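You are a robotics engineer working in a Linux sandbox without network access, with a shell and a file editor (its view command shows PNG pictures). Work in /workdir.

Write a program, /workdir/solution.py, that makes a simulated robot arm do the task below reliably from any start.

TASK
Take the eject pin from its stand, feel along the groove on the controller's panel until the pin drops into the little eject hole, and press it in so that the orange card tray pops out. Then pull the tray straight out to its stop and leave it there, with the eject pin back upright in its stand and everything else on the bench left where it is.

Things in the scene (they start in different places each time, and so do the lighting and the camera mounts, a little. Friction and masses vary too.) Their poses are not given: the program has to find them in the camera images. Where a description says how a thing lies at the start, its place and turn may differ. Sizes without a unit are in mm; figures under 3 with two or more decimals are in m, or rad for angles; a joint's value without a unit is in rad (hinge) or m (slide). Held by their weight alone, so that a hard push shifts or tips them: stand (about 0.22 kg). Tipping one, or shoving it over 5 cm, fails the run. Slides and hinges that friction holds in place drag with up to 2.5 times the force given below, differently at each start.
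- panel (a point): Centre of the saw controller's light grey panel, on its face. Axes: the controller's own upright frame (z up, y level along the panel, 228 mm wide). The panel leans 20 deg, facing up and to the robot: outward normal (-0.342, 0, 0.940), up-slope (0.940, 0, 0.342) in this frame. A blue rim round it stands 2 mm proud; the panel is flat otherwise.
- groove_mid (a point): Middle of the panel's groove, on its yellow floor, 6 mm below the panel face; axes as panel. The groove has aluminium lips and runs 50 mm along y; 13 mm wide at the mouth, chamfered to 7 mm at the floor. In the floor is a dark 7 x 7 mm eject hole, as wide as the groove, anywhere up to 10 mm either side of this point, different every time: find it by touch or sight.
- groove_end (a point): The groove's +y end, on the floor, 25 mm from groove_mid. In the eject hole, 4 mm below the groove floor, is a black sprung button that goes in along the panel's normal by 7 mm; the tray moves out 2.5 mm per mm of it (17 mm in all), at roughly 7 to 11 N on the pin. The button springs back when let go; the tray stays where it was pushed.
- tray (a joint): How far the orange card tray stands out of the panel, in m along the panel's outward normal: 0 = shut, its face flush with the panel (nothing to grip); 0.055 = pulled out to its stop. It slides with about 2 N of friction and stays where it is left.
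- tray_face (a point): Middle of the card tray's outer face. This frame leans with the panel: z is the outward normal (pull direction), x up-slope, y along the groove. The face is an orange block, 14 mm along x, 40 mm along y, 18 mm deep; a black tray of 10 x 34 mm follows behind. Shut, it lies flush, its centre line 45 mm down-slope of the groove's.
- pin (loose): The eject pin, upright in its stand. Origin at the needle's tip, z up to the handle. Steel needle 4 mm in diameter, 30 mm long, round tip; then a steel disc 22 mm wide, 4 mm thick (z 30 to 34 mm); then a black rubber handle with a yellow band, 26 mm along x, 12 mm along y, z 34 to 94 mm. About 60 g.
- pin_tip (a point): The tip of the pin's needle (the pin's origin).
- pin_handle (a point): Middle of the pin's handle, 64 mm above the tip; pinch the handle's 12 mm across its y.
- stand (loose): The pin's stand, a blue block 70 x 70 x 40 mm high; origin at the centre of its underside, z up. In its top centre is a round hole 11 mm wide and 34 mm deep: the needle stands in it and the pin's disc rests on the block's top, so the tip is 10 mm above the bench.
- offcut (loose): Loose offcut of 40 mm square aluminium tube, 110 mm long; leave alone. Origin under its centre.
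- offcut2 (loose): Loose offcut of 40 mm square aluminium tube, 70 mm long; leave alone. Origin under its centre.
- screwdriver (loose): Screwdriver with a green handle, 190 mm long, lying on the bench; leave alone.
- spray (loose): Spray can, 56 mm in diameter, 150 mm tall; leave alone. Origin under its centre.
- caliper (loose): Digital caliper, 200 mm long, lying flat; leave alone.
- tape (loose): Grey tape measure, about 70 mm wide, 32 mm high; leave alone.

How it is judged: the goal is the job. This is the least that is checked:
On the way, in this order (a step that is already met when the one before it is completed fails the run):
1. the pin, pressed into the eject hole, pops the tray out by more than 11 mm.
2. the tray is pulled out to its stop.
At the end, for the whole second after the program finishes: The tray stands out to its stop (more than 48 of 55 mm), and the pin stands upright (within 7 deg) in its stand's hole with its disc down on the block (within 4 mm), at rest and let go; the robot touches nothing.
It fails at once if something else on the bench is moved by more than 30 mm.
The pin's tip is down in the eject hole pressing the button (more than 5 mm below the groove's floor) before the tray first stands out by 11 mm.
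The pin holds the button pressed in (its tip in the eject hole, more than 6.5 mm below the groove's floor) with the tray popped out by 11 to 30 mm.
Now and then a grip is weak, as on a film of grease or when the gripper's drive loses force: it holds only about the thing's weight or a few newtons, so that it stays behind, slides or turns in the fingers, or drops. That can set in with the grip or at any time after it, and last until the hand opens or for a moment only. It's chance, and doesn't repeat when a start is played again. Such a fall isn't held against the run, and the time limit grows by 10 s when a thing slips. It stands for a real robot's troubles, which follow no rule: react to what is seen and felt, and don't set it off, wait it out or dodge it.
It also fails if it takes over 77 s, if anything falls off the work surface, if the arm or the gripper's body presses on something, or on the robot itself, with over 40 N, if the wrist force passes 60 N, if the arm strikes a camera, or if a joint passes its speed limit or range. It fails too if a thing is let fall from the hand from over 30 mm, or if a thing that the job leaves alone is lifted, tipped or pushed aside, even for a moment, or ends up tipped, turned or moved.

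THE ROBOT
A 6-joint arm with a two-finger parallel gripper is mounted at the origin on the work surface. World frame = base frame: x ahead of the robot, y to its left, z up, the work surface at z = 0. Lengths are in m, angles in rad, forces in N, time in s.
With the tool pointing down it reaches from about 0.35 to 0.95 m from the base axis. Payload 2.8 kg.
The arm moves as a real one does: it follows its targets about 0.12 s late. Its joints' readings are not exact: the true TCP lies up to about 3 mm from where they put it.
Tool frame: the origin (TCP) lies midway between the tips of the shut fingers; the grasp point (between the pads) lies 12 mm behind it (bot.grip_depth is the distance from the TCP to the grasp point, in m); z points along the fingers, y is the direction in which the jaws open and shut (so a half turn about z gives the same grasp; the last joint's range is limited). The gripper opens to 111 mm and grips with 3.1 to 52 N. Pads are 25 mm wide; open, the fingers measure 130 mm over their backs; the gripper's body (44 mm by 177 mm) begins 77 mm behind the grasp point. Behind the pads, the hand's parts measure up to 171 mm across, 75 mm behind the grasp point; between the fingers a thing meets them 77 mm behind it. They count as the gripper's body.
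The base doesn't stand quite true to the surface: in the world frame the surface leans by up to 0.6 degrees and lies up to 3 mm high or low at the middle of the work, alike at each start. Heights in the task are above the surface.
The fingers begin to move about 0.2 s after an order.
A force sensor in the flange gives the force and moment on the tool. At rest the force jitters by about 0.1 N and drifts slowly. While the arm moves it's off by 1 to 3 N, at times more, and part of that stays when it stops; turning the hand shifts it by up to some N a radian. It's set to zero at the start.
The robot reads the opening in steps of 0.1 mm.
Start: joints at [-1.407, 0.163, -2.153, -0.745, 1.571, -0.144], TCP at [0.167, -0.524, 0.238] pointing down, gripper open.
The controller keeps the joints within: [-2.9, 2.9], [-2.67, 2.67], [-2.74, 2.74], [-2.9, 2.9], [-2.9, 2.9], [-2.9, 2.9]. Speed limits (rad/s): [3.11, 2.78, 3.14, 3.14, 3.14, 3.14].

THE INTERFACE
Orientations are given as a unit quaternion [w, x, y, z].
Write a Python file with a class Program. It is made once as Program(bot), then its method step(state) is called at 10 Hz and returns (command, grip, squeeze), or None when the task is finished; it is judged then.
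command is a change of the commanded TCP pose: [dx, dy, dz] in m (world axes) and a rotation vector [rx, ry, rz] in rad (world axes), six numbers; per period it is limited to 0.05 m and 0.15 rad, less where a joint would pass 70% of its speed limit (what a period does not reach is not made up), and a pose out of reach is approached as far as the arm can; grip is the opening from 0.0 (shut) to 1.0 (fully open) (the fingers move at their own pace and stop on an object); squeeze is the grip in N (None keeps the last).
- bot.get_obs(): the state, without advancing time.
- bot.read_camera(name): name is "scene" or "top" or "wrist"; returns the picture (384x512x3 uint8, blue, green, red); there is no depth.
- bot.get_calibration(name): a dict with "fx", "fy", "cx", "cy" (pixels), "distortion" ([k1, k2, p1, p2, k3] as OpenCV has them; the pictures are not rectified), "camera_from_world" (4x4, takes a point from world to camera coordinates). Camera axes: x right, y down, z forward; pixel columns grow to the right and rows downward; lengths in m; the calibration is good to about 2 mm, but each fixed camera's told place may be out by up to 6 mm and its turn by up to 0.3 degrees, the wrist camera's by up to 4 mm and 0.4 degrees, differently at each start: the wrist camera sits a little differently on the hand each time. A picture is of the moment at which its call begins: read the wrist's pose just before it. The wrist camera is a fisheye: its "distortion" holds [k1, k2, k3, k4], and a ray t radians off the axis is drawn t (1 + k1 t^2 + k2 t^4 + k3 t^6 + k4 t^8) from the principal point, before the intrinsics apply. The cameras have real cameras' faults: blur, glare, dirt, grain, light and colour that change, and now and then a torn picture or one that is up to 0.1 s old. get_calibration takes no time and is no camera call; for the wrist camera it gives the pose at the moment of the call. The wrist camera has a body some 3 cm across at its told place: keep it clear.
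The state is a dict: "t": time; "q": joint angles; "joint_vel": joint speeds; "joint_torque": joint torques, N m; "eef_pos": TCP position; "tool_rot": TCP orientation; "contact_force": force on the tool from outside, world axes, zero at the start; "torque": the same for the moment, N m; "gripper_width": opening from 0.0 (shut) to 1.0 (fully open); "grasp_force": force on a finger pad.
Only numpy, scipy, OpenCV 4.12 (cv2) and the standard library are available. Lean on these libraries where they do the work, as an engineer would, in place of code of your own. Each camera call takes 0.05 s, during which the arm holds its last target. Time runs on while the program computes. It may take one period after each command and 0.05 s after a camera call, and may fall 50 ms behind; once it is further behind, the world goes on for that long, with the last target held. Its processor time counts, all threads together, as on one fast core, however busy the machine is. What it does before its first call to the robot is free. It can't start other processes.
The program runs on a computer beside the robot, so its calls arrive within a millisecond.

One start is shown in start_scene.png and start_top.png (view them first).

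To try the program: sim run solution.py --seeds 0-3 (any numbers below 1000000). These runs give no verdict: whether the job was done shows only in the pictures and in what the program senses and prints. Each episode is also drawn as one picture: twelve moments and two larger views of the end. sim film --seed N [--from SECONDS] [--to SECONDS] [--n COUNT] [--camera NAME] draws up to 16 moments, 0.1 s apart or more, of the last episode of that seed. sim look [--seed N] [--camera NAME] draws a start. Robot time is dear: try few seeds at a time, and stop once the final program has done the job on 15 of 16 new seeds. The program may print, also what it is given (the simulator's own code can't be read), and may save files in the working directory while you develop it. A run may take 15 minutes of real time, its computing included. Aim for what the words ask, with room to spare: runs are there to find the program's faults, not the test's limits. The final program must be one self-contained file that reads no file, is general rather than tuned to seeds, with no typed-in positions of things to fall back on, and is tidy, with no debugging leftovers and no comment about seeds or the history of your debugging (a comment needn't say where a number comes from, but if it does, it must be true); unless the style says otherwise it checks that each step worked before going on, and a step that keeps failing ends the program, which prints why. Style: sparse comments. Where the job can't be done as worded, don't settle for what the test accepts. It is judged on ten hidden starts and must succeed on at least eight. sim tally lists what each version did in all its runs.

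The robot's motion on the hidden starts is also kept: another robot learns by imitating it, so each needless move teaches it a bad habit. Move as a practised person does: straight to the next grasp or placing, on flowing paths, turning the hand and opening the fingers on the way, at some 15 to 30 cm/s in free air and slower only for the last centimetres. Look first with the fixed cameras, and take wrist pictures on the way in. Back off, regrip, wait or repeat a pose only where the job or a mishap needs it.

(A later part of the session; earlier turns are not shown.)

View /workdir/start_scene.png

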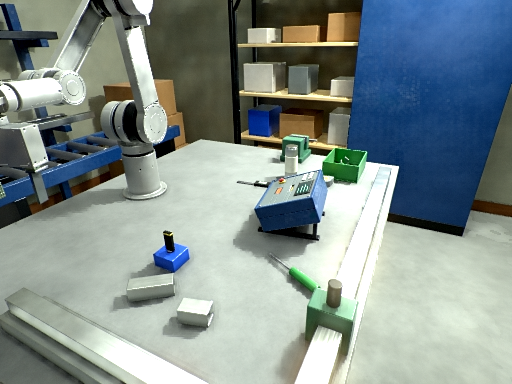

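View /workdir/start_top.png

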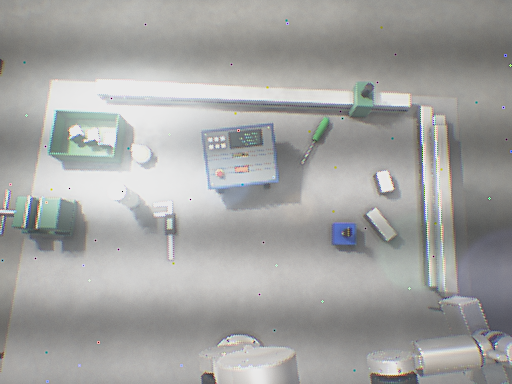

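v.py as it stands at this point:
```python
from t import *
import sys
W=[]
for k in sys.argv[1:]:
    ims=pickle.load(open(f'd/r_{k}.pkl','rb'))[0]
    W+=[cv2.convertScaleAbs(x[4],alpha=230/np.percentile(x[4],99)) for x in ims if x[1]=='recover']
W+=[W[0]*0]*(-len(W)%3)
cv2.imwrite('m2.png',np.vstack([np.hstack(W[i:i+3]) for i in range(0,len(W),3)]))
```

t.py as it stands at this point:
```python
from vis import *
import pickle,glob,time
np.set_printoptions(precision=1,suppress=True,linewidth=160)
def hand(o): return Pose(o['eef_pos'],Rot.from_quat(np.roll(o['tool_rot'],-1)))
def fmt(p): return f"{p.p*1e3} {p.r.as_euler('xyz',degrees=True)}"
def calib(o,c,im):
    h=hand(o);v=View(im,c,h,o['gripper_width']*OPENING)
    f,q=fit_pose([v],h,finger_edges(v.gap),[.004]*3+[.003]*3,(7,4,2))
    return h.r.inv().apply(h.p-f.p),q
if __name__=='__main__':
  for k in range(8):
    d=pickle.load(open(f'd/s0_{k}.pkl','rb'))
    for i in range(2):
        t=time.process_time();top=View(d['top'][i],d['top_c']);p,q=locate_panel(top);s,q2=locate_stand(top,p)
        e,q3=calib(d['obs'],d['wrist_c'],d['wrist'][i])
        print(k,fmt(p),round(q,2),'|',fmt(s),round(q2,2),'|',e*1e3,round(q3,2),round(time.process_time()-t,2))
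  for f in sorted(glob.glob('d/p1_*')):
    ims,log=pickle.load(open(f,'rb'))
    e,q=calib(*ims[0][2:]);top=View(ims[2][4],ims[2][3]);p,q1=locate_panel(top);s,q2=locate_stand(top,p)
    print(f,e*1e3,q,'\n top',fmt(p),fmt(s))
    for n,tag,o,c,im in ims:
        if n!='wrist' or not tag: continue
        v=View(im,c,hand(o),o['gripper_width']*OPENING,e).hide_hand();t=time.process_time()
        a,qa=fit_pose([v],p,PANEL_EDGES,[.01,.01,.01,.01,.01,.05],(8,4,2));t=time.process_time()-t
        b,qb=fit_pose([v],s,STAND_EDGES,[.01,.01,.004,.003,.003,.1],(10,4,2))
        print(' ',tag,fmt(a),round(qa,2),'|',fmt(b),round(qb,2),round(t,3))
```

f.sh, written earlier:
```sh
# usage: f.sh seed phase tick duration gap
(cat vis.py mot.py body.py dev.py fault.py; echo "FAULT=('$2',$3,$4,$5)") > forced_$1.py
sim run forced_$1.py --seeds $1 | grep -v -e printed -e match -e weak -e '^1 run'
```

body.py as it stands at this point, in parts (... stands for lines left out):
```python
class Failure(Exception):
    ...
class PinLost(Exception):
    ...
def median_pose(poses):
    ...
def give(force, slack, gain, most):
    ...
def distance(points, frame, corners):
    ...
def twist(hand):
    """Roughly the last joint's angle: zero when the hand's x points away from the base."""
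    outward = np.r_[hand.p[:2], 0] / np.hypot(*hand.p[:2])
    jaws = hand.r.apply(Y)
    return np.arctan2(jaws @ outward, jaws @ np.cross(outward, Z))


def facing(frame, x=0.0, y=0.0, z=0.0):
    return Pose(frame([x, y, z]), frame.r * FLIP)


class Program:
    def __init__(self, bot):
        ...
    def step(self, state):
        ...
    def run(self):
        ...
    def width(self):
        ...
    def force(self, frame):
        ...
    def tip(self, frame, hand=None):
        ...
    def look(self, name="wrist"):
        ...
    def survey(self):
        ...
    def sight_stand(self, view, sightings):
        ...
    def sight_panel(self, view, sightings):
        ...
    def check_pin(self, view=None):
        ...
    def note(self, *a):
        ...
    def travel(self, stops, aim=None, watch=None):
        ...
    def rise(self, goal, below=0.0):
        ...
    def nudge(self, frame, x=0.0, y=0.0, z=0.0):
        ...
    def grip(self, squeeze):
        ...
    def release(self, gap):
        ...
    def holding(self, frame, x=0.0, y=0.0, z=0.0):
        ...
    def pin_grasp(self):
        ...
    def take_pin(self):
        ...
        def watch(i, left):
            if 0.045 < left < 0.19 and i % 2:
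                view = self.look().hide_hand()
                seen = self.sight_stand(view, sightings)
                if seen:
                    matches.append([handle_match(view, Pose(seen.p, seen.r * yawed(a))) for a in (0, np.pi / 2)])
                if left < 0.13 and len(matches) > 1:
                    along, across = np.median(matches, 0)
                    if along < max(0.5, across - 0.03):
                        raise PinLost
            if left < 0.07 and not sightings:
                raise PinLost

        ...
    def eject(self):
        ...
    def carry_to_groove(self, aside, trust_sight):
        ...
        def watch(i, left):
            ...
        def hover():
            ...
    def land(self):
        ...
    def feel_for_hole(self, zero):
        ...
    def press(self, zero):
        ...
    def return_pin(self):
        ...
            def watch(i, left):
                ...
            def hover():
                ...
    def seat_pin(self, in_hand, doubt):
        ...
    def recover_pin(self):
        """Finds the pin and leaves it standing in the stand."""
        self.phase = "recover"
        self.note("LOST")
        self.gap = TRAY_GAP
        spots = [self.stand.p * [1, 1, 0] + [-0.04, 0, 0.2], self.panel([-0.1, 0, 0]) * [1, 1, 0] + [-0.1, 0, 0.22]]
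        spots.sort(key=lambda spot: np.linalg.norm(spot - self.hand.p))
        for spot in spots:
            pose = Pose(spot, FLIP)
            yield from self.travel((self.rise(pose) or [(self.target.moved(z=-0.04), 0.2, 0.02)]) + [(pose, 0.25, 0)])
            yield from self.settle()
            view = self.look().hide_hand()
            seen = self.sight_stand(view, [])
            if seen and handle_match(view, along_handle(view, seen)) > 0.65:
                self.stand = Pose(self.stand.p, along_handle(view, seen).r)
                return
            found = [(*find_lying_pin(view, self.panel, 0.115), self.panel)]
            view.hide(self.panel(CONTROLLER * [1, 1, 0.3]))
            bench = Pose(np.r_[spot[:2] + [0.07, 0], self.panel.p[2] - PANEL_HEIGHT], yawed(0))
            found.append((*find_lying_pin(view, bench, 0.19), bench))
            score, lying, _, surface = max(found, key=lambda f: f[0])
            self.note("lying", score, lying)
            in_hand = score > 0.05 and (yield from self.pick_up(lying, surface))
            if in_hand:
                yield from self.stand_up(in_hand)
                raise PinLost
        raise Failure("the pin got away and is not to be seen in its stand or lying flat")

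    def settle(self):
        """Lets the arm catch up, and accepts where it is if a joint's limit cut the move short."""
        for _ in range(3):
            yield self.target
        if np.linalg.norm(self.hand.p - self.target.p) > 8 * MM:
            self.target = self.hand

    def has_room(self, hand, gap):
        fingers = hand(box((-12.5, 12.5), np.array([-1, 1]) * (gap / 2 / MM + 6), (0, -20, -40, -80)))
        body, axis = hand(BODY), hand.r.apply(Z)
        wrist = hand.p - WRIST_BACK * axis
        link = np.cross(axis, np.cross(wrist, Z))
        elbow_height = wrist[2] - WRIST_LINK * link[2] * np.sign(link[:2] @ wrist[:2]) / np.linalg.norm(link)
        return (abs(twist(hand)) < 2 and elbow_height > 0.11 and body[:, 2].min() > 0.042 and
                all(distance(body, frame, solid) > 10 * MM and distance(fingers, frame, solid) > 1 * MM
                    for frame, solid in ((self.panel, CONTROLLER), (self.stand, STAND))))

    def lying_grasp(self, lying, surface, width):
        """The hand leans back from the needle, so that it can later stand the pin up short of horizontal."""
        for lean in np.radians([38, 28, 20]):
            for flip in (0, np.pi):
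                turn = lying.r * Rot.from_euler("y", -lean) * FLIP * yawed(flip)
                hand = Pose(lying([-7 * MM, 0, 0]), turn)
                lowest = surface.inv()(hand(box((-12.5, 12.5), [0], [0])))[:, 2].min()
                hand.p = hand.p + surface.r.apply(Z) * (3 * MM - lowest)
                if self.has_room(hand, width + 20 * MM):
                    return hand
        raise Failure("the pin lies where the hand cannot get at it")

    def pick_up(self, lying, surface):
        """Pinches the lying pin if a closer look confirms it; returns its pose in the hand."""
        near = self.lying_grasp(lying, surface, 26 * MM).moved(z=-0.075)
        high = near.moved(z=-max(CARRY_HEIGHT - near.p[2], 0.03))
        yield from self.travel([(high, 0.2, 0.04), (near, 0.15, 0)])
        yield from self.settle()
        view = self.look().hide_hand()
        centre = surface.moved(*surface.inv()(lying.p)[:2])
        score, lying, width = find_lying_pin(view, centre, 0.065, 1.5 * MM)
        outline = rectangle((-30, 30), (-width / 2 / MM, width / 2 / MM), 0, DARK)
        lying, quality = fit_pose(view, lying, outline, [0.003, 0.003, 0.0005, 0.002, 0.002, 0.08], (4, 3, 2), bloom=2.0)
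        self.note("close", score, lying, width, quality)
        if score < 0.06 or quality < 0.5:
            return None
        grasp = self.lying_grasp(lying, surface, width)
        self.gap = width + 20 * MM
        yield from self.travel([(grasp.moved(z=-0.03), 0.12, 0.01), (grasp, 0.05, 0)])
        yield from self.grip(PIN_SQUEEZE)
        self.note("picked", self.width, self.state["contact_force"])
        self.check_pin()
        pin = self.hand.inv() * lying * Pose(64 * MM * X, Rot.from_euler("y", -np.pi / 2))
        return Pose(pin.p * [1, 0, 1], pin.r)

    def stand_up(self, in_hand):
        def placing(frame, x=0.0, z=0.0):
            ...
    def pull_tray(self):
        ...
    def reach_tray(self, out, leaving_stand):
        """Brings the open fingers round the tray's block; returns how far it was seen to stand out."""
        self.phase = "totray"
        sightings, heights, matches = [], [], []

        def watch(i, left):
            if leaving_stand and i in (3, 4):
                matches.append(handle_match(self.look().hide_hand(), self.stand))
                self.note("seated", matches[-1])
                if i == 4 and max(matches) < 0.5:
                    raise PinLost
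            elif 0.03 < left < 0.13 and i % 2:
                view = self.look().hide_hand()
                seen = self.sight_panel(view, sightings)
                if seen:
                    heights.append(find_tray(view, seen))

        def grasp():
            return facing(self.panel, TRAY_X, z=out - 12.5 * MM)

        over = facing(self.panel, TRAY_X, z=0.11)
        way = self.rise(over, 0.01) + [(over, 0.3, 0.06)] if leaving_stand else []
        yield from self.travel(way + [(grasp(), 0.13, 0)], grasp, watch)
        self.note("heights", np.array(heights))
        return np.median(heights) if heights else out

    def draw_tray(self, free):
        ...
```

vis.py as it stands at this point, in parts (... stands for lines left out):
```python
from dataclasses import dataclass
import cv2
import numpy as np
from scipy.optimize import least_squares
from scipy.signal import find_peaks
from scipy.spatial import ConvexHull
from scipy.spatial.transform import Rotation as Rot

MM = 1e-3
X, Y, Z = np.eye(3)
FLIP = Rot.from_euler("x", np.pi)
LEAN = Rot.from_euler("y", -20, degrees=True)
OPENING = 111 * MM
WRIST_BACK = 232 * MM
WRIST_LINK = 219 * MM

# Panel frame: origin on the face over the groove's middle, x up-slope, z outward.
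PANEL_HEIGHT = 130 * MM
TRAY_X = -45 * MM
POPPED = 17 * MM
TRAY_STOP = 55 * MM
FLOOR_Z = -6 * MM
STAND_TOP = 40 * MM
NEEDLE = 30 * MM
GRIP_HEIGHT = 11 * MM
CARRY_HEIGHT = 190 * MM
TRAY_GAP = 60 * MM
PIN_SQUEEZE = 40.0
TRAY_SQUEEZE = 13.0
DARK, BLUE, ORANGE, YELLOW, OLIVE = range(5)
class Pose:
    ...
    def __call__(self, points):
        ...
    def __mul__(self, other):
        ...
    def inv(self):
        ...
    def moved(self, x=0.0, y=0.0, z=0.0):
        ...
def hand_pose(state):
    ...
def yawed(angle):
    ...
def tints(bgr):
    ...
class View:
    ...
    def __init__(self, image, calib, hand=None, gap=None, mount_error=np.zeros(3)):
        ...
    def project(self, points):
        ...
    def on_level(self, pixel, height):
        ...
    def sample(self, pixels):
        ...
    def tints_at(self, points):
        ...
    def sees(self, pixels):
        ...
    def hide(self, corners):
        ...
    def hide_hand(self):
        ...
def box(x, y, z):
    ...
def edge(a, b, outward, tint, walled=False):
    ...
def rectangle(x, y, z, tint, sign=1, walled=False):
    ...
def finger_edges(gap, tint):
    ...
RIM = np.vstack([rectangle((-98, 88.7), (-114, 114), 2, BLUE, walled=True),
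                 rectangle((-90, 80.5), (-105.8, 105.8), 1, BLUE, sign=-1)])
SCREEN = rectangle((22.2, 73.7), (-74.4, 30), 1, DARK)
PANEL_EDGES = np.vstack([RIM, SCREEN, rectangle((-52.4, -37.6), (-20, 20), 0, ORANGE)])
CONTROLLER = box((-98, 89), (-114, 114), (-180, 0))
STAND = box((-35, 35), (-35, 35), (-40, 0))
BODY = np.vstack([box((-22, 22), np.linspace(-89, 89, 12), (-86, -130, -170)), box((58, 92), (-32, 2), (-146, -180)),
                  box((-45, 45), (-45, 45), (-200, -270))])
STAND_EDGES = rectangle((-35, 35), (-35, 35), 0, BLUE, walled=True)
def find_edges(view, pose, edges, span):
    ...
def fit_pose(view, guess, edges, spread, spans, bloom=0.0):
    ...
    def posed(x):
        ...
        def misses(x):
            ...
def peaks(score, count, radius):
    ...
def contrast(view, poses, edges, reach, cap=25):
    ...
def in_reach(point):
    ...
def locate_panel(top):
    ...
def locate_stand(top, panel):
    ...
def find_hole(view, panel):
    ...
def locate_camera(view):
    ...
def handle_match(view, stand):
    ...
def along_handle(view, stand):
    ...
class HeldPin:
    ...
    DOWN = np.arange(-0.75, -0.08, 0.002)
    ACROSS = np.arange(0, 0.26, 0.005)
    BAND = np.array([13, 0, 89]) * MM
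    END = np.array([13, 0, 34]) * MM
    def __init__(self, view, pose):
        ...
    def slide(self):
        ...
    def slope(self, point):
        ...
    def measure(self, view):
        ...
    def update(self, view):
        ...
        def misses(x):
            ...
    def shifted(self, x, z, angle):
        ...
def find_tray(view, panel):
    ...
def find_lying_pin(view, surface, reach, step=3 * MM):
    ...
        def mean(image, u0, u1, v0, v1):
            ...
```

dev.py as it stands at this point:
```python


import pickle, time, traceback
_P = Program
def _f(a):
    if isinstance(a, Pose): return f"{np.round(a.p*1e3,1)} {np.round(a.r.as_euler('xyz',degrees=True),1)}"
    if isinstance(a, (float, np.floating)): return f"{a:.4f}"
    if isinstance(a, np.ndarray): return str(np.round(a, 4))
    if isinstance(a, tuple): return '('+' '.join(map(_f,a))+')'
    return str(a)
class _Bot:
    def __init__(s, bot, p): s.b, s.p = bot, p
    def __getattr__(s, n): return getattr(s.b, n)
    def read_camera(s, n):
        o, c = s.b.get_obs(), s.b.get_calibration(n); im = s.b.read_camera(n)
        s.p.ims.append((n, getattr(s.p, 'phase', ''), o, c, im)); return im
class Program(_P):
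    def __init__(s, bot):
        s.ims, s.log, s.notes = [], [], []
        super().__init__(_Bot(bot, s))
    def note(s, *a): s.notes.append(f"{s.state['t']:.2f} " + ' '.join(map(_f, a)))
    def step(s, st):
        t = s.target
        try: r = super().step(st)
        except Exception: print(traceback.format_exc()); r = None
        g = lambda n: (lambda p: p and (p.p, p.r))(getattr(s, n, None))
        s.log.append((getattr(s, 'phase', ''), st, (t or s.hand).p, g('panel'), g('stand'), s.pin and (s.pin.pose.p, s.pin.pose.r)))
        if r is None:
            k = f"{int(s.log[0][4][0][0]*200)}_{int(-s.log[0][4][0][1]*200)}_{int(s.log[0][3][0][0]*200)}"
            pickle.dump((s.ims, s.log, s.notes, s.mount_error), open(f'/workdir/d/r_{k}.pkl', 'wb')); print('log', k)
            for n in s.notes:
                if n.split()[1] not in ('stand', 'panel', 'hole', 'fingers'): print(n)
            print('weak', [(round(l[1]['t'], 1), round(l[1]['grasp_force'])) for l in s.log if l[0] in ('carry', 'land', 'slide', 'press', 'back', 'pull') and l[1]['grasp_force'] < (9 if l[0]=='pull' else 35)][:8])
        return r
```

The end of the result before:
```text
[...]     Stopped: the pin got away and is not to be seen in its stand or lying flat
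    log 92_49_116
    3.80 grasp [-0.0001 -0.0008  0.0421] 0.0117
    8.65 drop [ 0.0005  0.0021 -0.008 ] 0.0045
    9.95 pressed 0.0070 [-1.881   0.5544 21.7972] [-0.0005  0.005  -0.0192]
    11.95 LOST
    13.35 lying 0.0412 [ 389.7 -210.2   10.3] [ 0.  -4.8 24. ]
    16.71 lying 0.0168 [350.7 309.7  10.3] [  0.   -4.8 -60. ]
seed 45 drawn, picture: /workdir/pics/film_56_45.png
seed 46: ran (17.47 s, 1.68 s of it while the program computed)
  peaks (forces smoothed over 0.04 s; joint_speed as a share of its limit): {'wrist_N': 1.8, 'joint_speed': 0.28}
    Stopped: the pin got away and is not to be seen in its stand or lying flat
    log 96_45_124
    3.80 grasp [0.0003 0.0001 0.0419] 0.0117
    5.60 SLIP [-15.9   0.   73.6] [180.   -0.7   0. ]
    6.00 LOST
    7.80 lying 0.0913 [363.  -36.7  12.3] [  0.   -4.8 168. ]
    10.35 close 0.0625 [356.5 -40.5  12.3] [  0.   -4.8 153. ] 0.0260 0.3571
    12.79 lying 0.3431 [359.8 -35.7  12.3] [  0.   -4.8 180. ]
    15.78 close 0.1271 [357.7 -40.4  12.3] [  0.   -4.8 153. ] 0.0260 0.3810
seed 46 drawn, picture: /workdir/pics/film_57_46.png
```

```bash
cd /workdir; python3 v.py 96_45_124
```

View /workdir/m2.png

```bash
cd /workdir; sim film --seed 41 --from 12 --to 27 --n 16
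```

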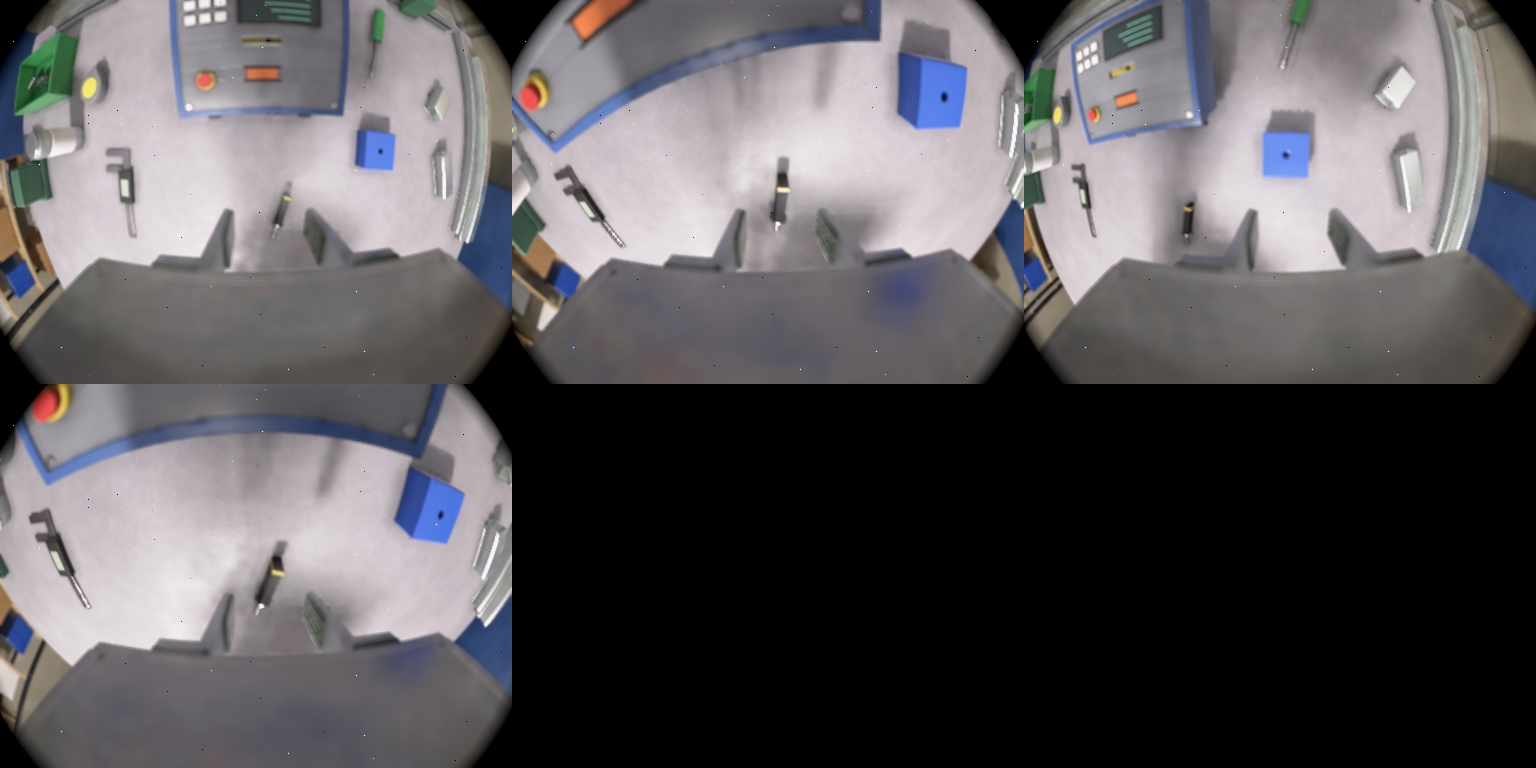

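```text
picture: /workdir/pics/part_0_41.png
```

View /workdir/pics/part_0_41.png

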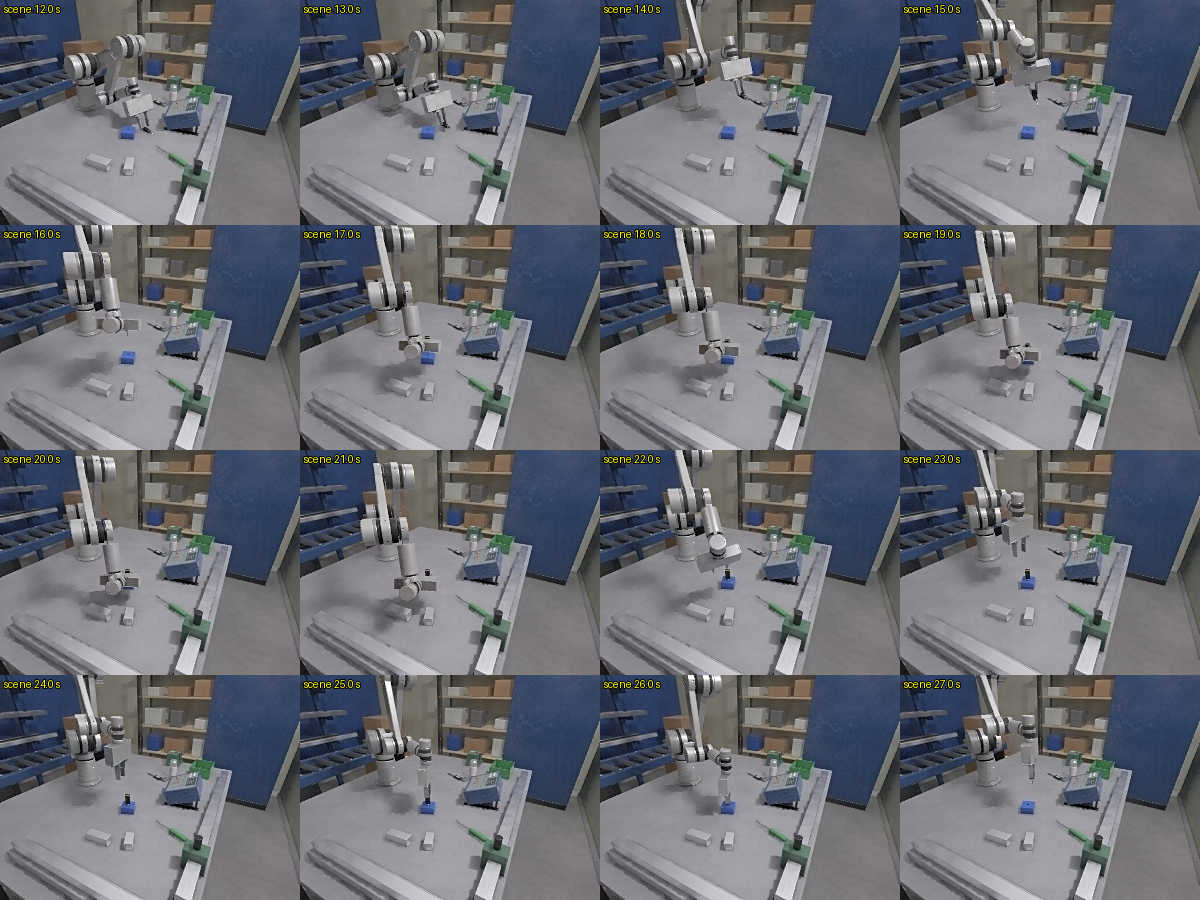

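```bash
cd /workdir; python3 - <<'E'
s=open('body.py').read()
a=s.index("        near = self.lying_grasp(lying, surface, 26");b=s.index("        yield from self.settle()",a)
s=s[:a]+'''        centre = surface.moved(*surface.inv()(lying.p)[:2])
        overhead = [facing(centre, x=-0.06, y=-0.015, z=z) for z in (0.08, 0.12, 0.2)]
        near = next((pose for pose in overhead if self.has_room(pose, 0.1)), overhead[-1])
        yield from self.travel([(Pose(np.r_[near.p[:2], self.target.p[2]], near.r), 0.25, 0.04), (near, 0.2, 0)])
'''+s[b:]
s=s.replace("""        view = self.look().hide_hand()
        centre = surface.moved(*surface.inv()(lying.p)[:2])
""","""        view = self.look().hide_hand()
""")
s=s.replace("yield from self.travel([(grasp.moved(z=-0.03), 0.12, 0.01), (grasp, 0.05, 0)])","yield from self.travel([(grasp.moved(z=-0.09), 0.15, 0.03), (grasp.moved(z=-0.02), 0.1, 0.005), (grasp, 0.04, 0)])")
s=s.replace("score > 0.05 and","score > 0.035 and").replace("score < 0.06 or quality < 0.5","score < 0.04 or quality < 0.5")
open('body.py','w').write(s)
E
for a in "45 back 13 3 18" "46 carry 14 3 18" "47 back 9 3 18" "48 carry 19 3 18"; do bash f.sh $a; done
```

```text
seed 45: ran (33.67 s, 2.82 s of it while the program computed)
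  peaks (forces smoothed over 0.04 s; joint_speed as a share of its limit): {'wrist_N': 46.62, 'joint_speed': 0.57}
    Stopped: the pin lies where the hand cannot get at it
    log 92_49_116
    3.80 grasp [-0.0001 -0.0008  0.0421] 0.0117
    8.65 drop [ 0.0005  0.0021 -0.008 ] 0.0045
    9.95 pressed 0.0070 [-1.881   0.5544 21.7972] [-0.0005  0.005  -0.0192]
    11.95 LOST
    13.35 lying 0.0412 [ 389.7 -210.2   10.3] [ 0.  -4.8 24. ]
    15.64 close 0.1666 [ 386.9 -205.7   10.4] [-0.  -4.8 31.7] 0.0260 0.9048
    18.74 picked 0.0461 [-23.2762  -4.7776  39.7878]
    19.24 LOST
    21.54 lying 0.0695 [ 398.6 -210.3   10.3] [ 0.  -4.8 24. ]
    23.94 close 0.1612 [ 395.2 -210.4   10.4] [-0.  -4.8 31.1] 0.0260 0.8810
    27.07 picked 0.0461 [-27.8102  -0.4127  40.7649]
    27.57 LOST
    29.57 lying 0.0755 [ 407.7 -213.2   10.3] [ 0.  -4.8 48. ]
    32.00 close 0.2170 [ 405.4 -214.9   10.4] [-0.  -4.8 30.3] 0.0260 0.8333
seed 45 drawn, picture: /workdir/pics/film_58_45.png
seed 46: ran (51.02 s, 0.97 s of it while the program computed)
  peaks (forces smoothed over 0.04 s; joint_speed as a share of its limit): {'wrist_N': 29.23, 'joint_speed': 0.46}
    log 96_45_124
    3.80 grasp [0.0003 0.0001 0.0419] 0.0117
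    5.60 SLIP [-15.9   0.   73.6] [180.   -0.7   0. ]
    6.00 LOST
    7.80 lying 0.0913 [363.  -36.7  12.3] [  0.   -4.8 168. ]
    10.51 close 0.3296 [366.  -41.2  16.9] [ -0.   -0.  164.7] 0.0120 0.8889
    13.37 picked 0.0117 [-0.0588 -1.6096  1.0662]
    19.37 put 0.0004 [-0.05   -0.1618  3.1546]
    21.17 put -0.0007 [-2.3242 -1.5684 25.2626]
    24.37 put -0.0293 [-0.1767 -0.5095  3.1273]
    25.47 LOST
     0.864  0.679  0.877  0.7007 0.8847 0.715  0.8622 0.715 ]
    31.87 grasp [-0.0002 -0.0001  0.041 ] 0.0117
    36.87 drop [ 0.     -0.0117 -0.0086] -0.0095
    38.27 pressed 0.0074 [-4.2422  0.4302 21.2005] [-0.0003 -0.0099 -0.0201]
    42.92 put -0.0301 [ 1.5661  1.7355 11.7925]
    43.62 seated 0.8499
    43.77 seated 0.8716
    46.47 heights [0.025 0.024 0.022]
    48.57 pulled 0.0376 [  9.207    2.1086 -15.0288]
    49.67 tray 0.0570 True
seed 46 drawn, picture: /workdir/pics/film_59_46.png
seed 47: stopped at 20.99 s: the force at the wrist passed 60 N (20.99 s, 0.93 s of it while the program computed)
  peaks (forces smoothed over 0.04 s; joint_speed as a share of its limit): {'wrist_N': 67.97, 'joint_speed': 0.39}
seed 47 drawn, picture: /workdir/pics/film_60_47.png
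seed 48: ran (14.97 s, 1.52 s of it while the program computed)
  peaks (forces smoothed over 0.04 s; joint_speed as a share of its limit): {'wrist_N': 1.72, 'joint_speed': 0.48}
    Stopped: the pin got away and is not to be seen in its stand or lying flat
    log 89_55_116
    3.50 grasp [-0.0002  0.0002  0.0421] 0.0117
    6.20 LOST
    7.90 lying 0.2632 [450.7  59.4  11.2] [   0.    -4.8 -132. ]
    10.11 close 0.0876 [449.1  61.2  11.2] [   0.    -4.8 -133.6] 0.0260 0.3095
    13.07 lying 0.0238 [488.3 -62.1 101.9] [-17.1   5.3 130.9]
seed 48 drawn, picture: /workdir/pics/film_61_48.png
```

```bash
cd /workdir; sim film --seed 47 --from 12 --to 21 --n 12;  sim film --seed 45 --from 15.5 --to 19 --n 8 --camera wrist; python3 v.py 89_55_116; python3 - <<'E'
from t import *
ims,log,notes,err=pickle.load(open('d/r_92_49_116.pkl','rb'))
for l in log:
    o=l[1]
    if 17<o['t']<19.3: print(round(o['t'],2),l[2]*1e3,fmt(hand(o)),o['contact_force'],o['q'],o['gripper_width'],o['grasp_force'])
E
```

View /workdir/pics/film_60_47.png

View /workdir/m2.png

```text
picture: /workdir/pics/part_1_47.png
picture: /workdir/pics/part_2_45.png
17.04 [ 329.2 -235.8   80.2] [ 347.9 -249.6   80.9] [-176.3  -24.    17.2] [-4.5  2.2  0. ] [-1.   0.7 -2.7 -1.9  2.  -1.3] 0.4139870223503966 0.0
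17.14 [ 329.2 -237.    80. ] [ 348.7 -252.3   82.3] [-176.9  -27.3   19.7] [-4.7  0.7  0.7] [-1.1  0.7 -2.7 -1.9  2.  -1.4] 0.4139870223503966 0.0
17.24 [ 329.1 -238.2   79.9] [ 347.9 -252.2   81.3] [-177.   -30.4   21.9] [-4.7  1.5  0.7] [-1.1  0.7 -2.7 -1.8  2.1 -1.5] 0.4139870223503966 0.0
17.34 [ 329.1 -239.4   79.6] [ 346.1 -249.8   78.3] [-176.7  -33.5   24. ] [-5.3  1.5  0.1] [-1.1  0.7 -2.7 -1.8  2.2 -1.6] 0.4139870223503966 0.0
17.44 [ 331.1 -239.2   76.8] [ 345.7 -249.5   76.6] [-177.   -36.6   26.3] [-4.8  2.   0.1] [-1.2  0.7 -2.7 -1.7  2.2 -1.7] 0.4139870223503966 0.0
17.54 [ 336.1 -236.8   70.3] [ 348.2 -251.3   76.4] [-178.2  -39.2   28.8] [-5.8  1.3 -0.6] [-1.2  0.7 -2.7 -1.7  2.2 -1.7] 0.4139870223503966 0.0
17.64 [ 342.2 -233.3   62.5] [ 352.8 -251.6   74. ] [-179.3  -41.1   30.7] [-5.1  1.2 -0.3] [-1.2  0.7 -2.7 -1.7  2.3 -1.8] 0.4139870223503966 0.0
17.74 [ 348.1 -229.7   55.1] [ 356.5 -249.9   65.9] [-179.3  -42.    31.1] [-5.5  0.5  0. ] [-1.2  0.7 -2.7 -1.7  2.3 -1.8] 0.4139870223503966 0.0
17.84 [ 353.8 -226.1   47.8] [ 361.6 -245.8   56.6] [-179.1  -42.3   31.1] [-5.   1.2 -0.9] [-1.2  0.8 -2.7 -1.8  2.3 -1.8] 0.4139870223503966 0.0
17.94 [ 359.6 -222.6   40.5] [ 367.1 -241.7   48.4] [-179.   -42.4   31.1] [-5.3  1.2 -0.7] [-1.1  0.9 -2.7 -1.8  2.3 -1.7] 0.4139870223503966 0.0
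18.04 [ 365.3 -219.1   33.3] [ 372.9 -238.1   41.1] [-179.   -42.4   31.1] [-5.5  0.9 -0.4] [-1.1  0.9 -2.7 -1.9  2.3 -1.7] 0.4139870223503966 0.0
18.14 [ 369.8 -216.3   27.5] [ 378.4 -234.6   34. ] [-178.9  -42.4   31.1] [-4.3  0.6 -0.2] [-1.1  1.  -2.7 -2.   2.3 -1.7] 0.4139870223503966 0.0
18.24 [ 372.7 -214.5   23.9] [ 382.8 -231.2   27.4] [-178.8  -42.4   31. ] [-4.9  0.4  1. ] [-1.1  1.  -2.7 -2.   2.3 -1.7] 0.4139870223503966 0.0
18.34 [ 375.  -213.1   21. ] [ 386.4 -229.3   23.2] [-178.8  -42.4   31. ] [-5.1  1.   0.1] [-1.1  1.  -2.6 -2.   2.3 -1.7] 0.4139870223503966 0.0
18.44 [ 377.3 -211.7   18.1] [ 390.4 -228.9   21.4] [-179.2  -42.4   31.4] [-6.   1.2  0.6] [-1.1  1.  -2.6 -2.   2.3 -1.7] 0.4139870223503966 0.0
18.54 [ 379.5 -210.2   15.1] [ 394.  -228.1   19.6] [-179.5  -42.4   31.6] [-8.   0.6  4.6] [-1.1  1.1 -2.6 -2.1  2.3 -1.6] 0.4139870223503966 2.3522806677920016
18.64 [ 381.  -209.3   13.3] [ 397.4 -227.2   18.4] [-179.8  -42.6   31.9] [-16.   -2.5  24.3] [-1.1  1.1 -2.6 -2.1  2.3 -1.6] 0.4139870223503966 12.883957731901319
18.74 [ 381.  -209.3   13.3] [ 399.4 -226.6   17.7] [179.9 -42.7  32. ] [-23.3  -4.8  39.8] [-1.1  1.1 -2.6 -2.1  2.3 -1.6] 0.41528478731074264 20.780360211065272
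18.84 [ 379.  -210.6   15.8] [ 399.7 -226.5   17.5] [179.9 -42.8  32. ] [-22.5  -4.8  38.7] [-1.1  1.1 -2.6 -2.1  2.3 -1.6] 0.41528478731074264 20.07684070859341
18.94 [ 373.8 -213.8   22.5] [ 399.7 -225.9   17.8] [180.  -42.9  32.2] [-10.9   8.   25.7] [-1.1  1.1 -2.6 -2.1  2.3 -1.6] 0.3465032444124009 13.190683417778928
19.04 [ 368.  -217.4   30.9] [ 395.4 -226.5   19.7] [-179.5  -42.6   32.2] [-4.6  1.5 -1.1] [-1.1  1.  -2.6 -2.   2.3 -1.7] 0.24008651766402306 0.0
19.14 [ 363.1 -220.4   44.6] [ 390.3 -230.3   28.3] [-179.5  -42.6   32.2] [-5.   1.7 -0.6] [-1.1  1.  -2.6 -2.   2.3 -1.7] 0.12977649603460706 0.0
19.24 [ 361.1 -221.6   63.8] [ 385.4 -233.5   41.1] [-179.3  -42.6   32. ] [-4.4  1.1 -0.9] [-1.1  0.9 -2.7 -1.9  2.3 -1.7] 0.027253064167267485 0.0
```

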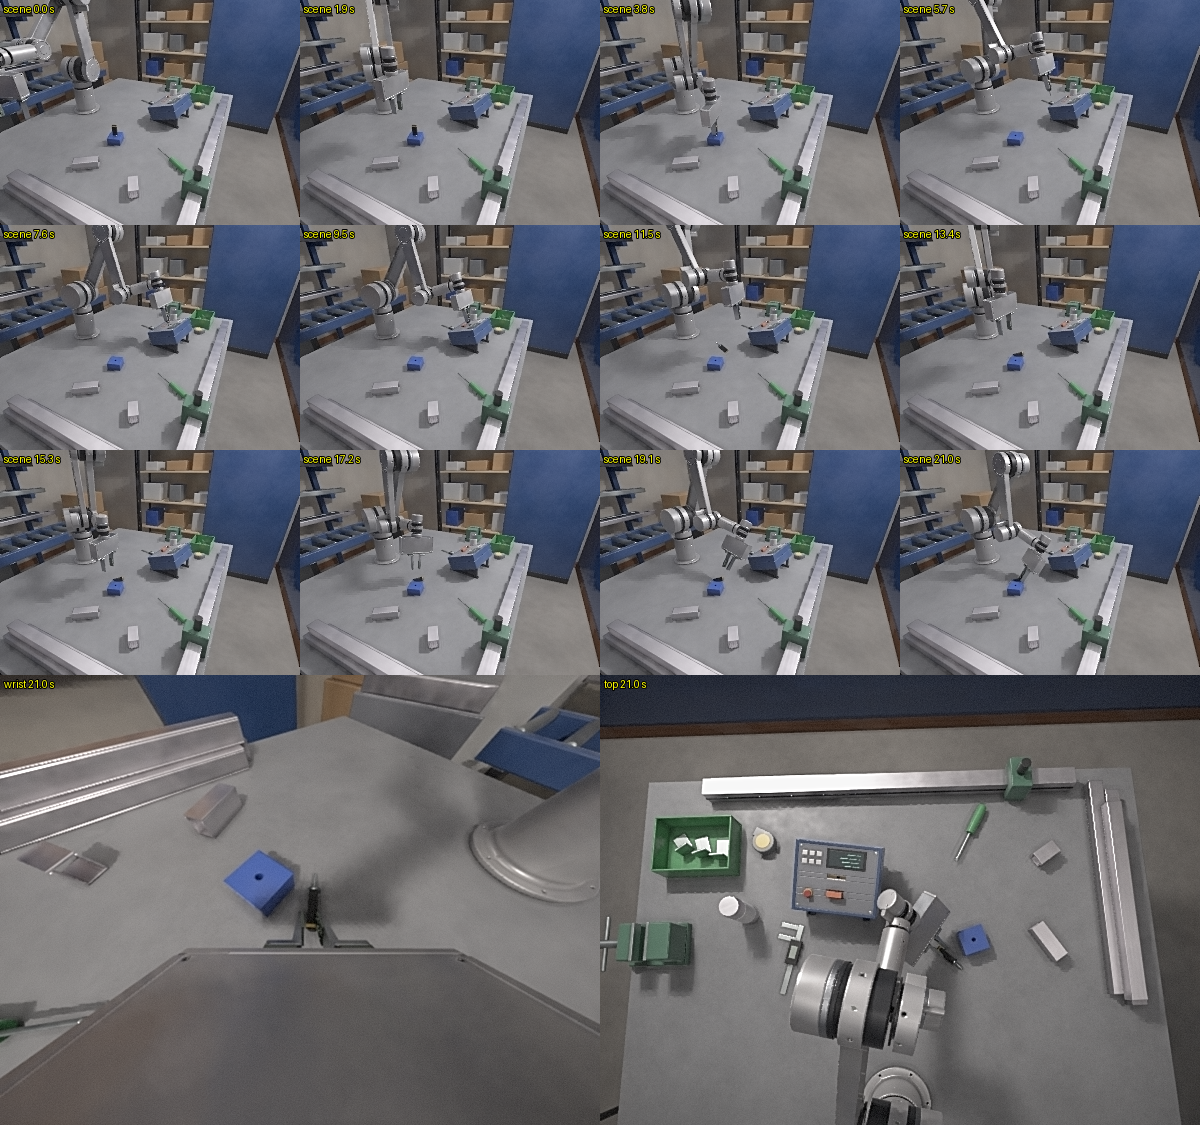

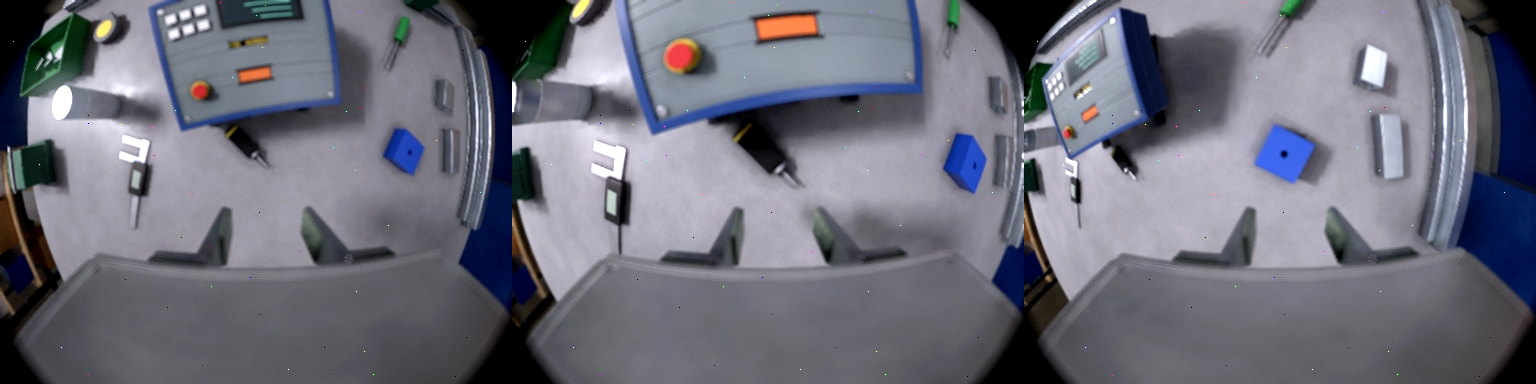

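```bash
cd /workdir; sim film --seed 47 --from 19.4 --to 21 --n 16 --camera wrist; python3 - <<'E'
from t import *
Q=[]
for f in glob.glob('d/r_*'):
    log=pickle.load(open(f,'rb'))[1]
    if any(l[0]=='recover' for l in log): continue
    Q+=[l[1]['q'] for l in log]
np.set_printoptions(precision=2);print(np.min(Q,0),np.max(Q,0))
E
```

```text
picture: /workdir/pics/part_3_47.png
[-1.41 -0.01 -2.64 -2.05  1.43 -1.13] [ 0.22  0.75 -2.02 -0.74  1.7   0.41]
```

View /workdir/pics/part_3_47.png

```bash
cd /workdir; python3 - <<'E'
from t import *
for f in glob.glob('d/r_*'):
    log=pickle.load(open(f,'rb'))[1]
    if any(l[0]=='recover' for l in log): continue
    l=min(log,key=lambda l:l[1]['q'][2]);print(f[4:-4],l[0],round(l[1]['t'],1),round(l[1]['q'][2],2),l[1]['eef_pos']*1e3)
E
```

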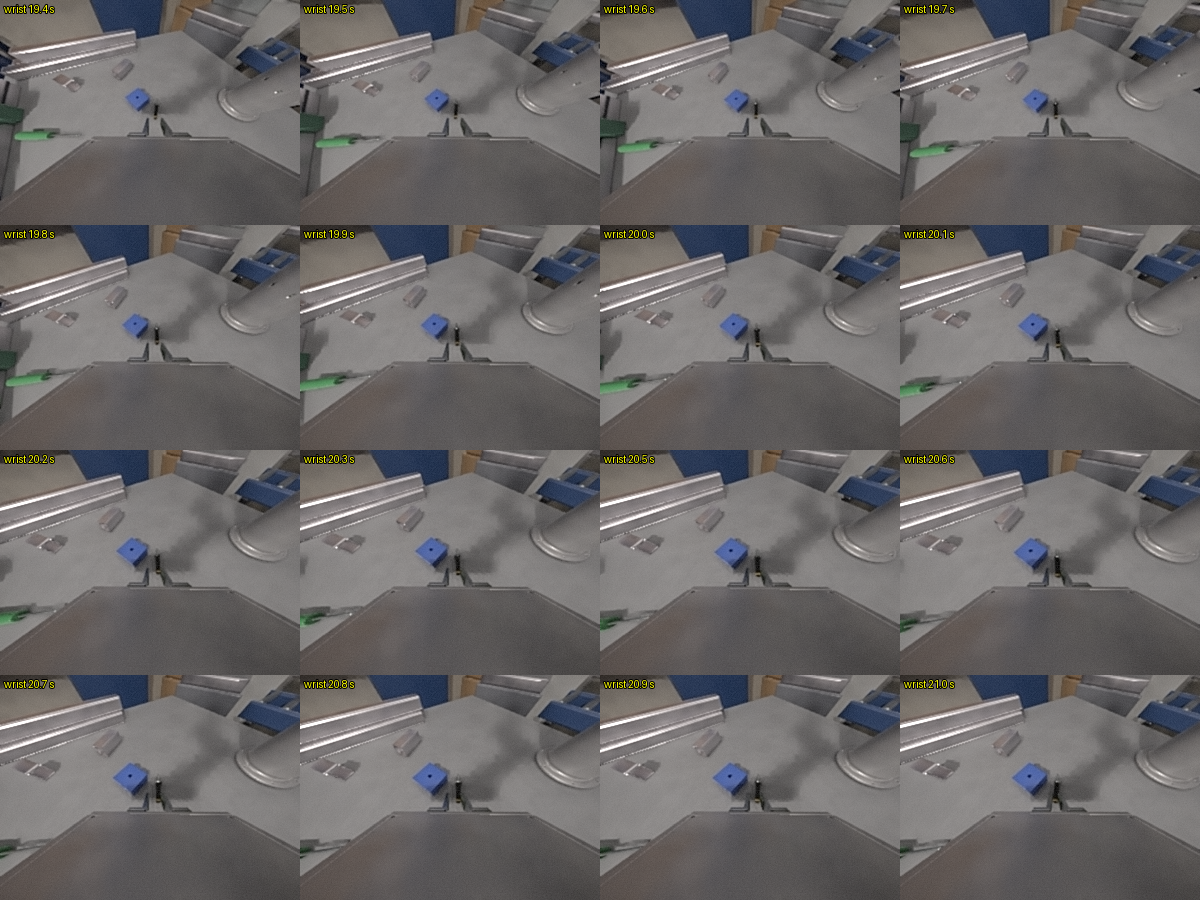

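```text
84_59_109 rel 20.0 -2.63 [487.4 -61.6 198.4]
104_36_122 totray 16.6 -2.42 [537.2  90.4 211.8]
83_32_138 carry 4.3 -2.57 [ 417.  -165.4   81.6]
101_30_131 take 1.7 -2.42 [ 388.9 -267.6  203.3]
91_53_137 take 1.6 -2.36 [ 394.2 -303.5  189.3]
90_46_118 rel 18.3 -2.53 [525.7 -30.2 197.6]
101_47_129 totray 17.4 -2.36 [576.4  -0.1 215.8]
109_33_127 totray 16.5 -2.39 [557.8  51.  217.9]
87_35_130 carry 4.3 -2.49 [ 442.7 -175.8   74.3]
92_47_113 totray 16.6 -2.6 [497.6  36.2 197.2]
99_41_137 take 1.6 -2.38 [ 377.8 -306.   201. ]
88_53_127 totray 17.1 -2.43 [532.2 -47.4 218.4]
104_34_133 take 1.8 -2.37 [ 393.6 -291.5  202.9]
96_43_121 totray 14.8 -2.48 [537.6 -25.2 203.8]
88_45_139 take 1.7 -2.44 [ 387.3 -265.4  189.6]
94_44_111 totray 16.6 -2.59 [498.6  48.  194.7]
94_51_111 totray 15.8 -2.63 [481.5  38.1 204.3]
111_37_135 take 1.5 -2.33 [ 375.7 -335.9  207.6]
111_49_117 rel 20.6 -2.53 [516.5  93.2 197.6]
116_43_120 rel 20.6 -2.53 [527.5 -18.8 198.9]
110_54_116 rel 20.3 -2.56 [516.8   0.9 197.9]
90_57_129 totray 16.6 -2.4 [546.6 -59.  218.7]
90_47_135 take 1.7 -2.41 [ 386.9 -285.6  191.6]
85_54_130 totray 16.2 -2.42 [525.6 -75.2 211. ]
91_43_110 rel 19.6 -2.64 [487.7  17.  199.4]
88_53_122 totray 17.3 -2.48 [513.6  -7.1 219.9]
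105_51_126 totray 16.4 -2.4 [558.6  50.1 211.3]
90_53_117 totray 16.4 -2.51 [505.5   5.  216.9]
```

```bash
cd /workdir; python3 - <<'E'
s=open('body.py').read()
a=s.index("    def has_room");b=s.index("    def lying_grasp")
s=s[:a]+'''    def has_room(self, hand, gap):
        fingers = hand(box((-12.5, 0, 12.5), np.array([-1, 1]) * (gap / 2 / MM + 6), (0, -20, -40, -80)))
        body = hand(BODY)
        return (arm_reaches(hand) and body[:, 2].min() > 0.042 and
                all(distance(body, frame, solid) > 10 * MM and distance(fingers, frame, solid) > 1 * MM
                    for frame, solid in ((self.panel, CONTROLLER), (self.stand, STAND))))

'''+s[b:]
s=s.replace("def facing(",'''def arm_reaches(hand):
    """Whether the last joint and the elbow stay in range, and the forearm's end off the bench."""
    axis = hand.r.apply(Z)
    wrist = hand.p - WRIST_BACK * axis
    link = np.cross(axis, np.cross(wrist, Z))
    forearm_end = wrist - WRIST_LINK * link * np.sign(link[:2] @ wrist[:2]) / np.linalg.norm(link)
    return abs(twist(hand)) < 2 and forearm_end[2] > 0.11 and np.linalg.norm(forearm_end - SHOULDER) > 0.18


def facing(''')
s=s.replace("if self.has_room(hand, width + 20 * MM):","if self.has_room(hand, width + 28 * MM) and arm_reaches(hand.moved(z=-0.06)):").replace("(3 * MM - lowest)","(3.5 * MM - lowest)")
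a=s.index("        self.gap = width + 20 * MM");b=s.index('        self.note("picked"')
s=s[:a]+'''        self.gap = width + 28 * MM
        yield from self.travel([(grasp.moved(z=-0.06), 0.15, 0)])
        yield from self.settle()
        zero = self.force(surface)

        def watch(i, left):
            if np.linalg.norm(self.force(surface) - zero) > 6:
                raise PinLost

        yield from self.travel([(grasp.moved(z=-0.035), 0.08, 0.005), (grasp, 0.02, 0)], watch=watch)
        yield from self.grip(PIN_SQUEEZE / 2)
'''+s[b:]
s=s.replace("over = facing(self.panel, TRAY_X, z=0.11)","over = facing(self.panel, TRAY_X + 0.012, z=0.105)")
s=s.replace("for z in (0.08, 0.12, 0.2)]","for z in (0.08, 0.12, 0.16, 0.2)]")
open('body.py','w').write(s)
s=open('vis.py').read().replace("WRIST_BACK = ","SHOULDER = 297 * MM * Z\nWRIST_BACK = ");open('vis.py','w').write(s)
s=open('dev.py').read().replace("        if r is None:\n","        if getattr(s,'phase','')=='recover' and np.linalg.norm(st['contact_force'])>20: print('HIT',st['t'],st['contact_force'],st['eef_pos'],s.target.p,s.notes[-3:])\n        if r is None:\n");open('dev.py','w').write(s)
E
for a in "45 back 13 3 18" "47 back 9 3 18"; do bash f.sh $a; done
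```

```text
seed 45: ran (17.4 s, 0.95 s of it while the program computed)
  peaks (forces smoothed over 0.04 s; joint_speed as a share of its limit): {'wrist_N': 24.88, 'joint_speed': 0.37}
    Stopped: the pin lies where the hand cannot get at it
    log 92_49_116
    3.80 grasp [-0.0001 -0.0008  0.0421] 0.0117
    8.65 drop [ 0.0005  0.0021 -0.008 ] 0.0045
    9.95 pressed 0.0070 [-1.881   0.5544 21.7972] [-0.0005  0.005  -0.0192]
    11.95 LOST
    13.35 lying 0.0412 [ 389.7 -210.2   10.3] [ 0.  -4.8 24. ]
    15.72 close 0.1670 [ 386.9 -205.7   10.4] [-0.  -4.8 31.9] 0.0260 0.9048
seed 45 drawn, picture: /workdir/pics/film_62_45.png
seed 47: ran (40.75 s, 0.9 s of it while the program computed)
  peaks (forces smoothed over 0.04 s; joint_speed as a share of its limit): {'wrist_N': 29.92, 'joint_speed': 0.36}
    log 86_43_119
    3.80 grasp [ 0.0001 -0.0007  0.0422] 0.0117
    4.25 SLIP [ 1.2  0.  48.4] [180.    0.7   0. ]
    9.10 drop [ 0.0011 -0.0061 -0.0095] -0.0038
    10.40 pressed 0.0072 [-2.3855 -3.2487 21.5353] [-0.0002 -0.0035 -0.0213]
    12.00 LOST
    13.70 lying 0.4213 [ 399.6 -151.8   10.5] [   0.    -4.8 -120. ]
    15.62 close 0.4685 [ 401.7 -148.7   10.6] [   0.    -4.8 -126.9] 0.0260 0.8810
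    22.90 picked 0.0248 [-0.7544  2.7665  1.1433]
    29.90 put -0.0282 [ 0.3003 -0.5499 10.7375]
    31.00 LOST
    34.05 seated 0.8613
    34.20 seated 0.8829
    36.40 heights [0.019 0.019 0.018]
    38.40 pulled 0.0375 [ 13.8132   3.9103 -18.591 ]
    39.40 tray 0.0560 True
seed 47 drawn, picture: /workdir/pics/film_63_47.png
```

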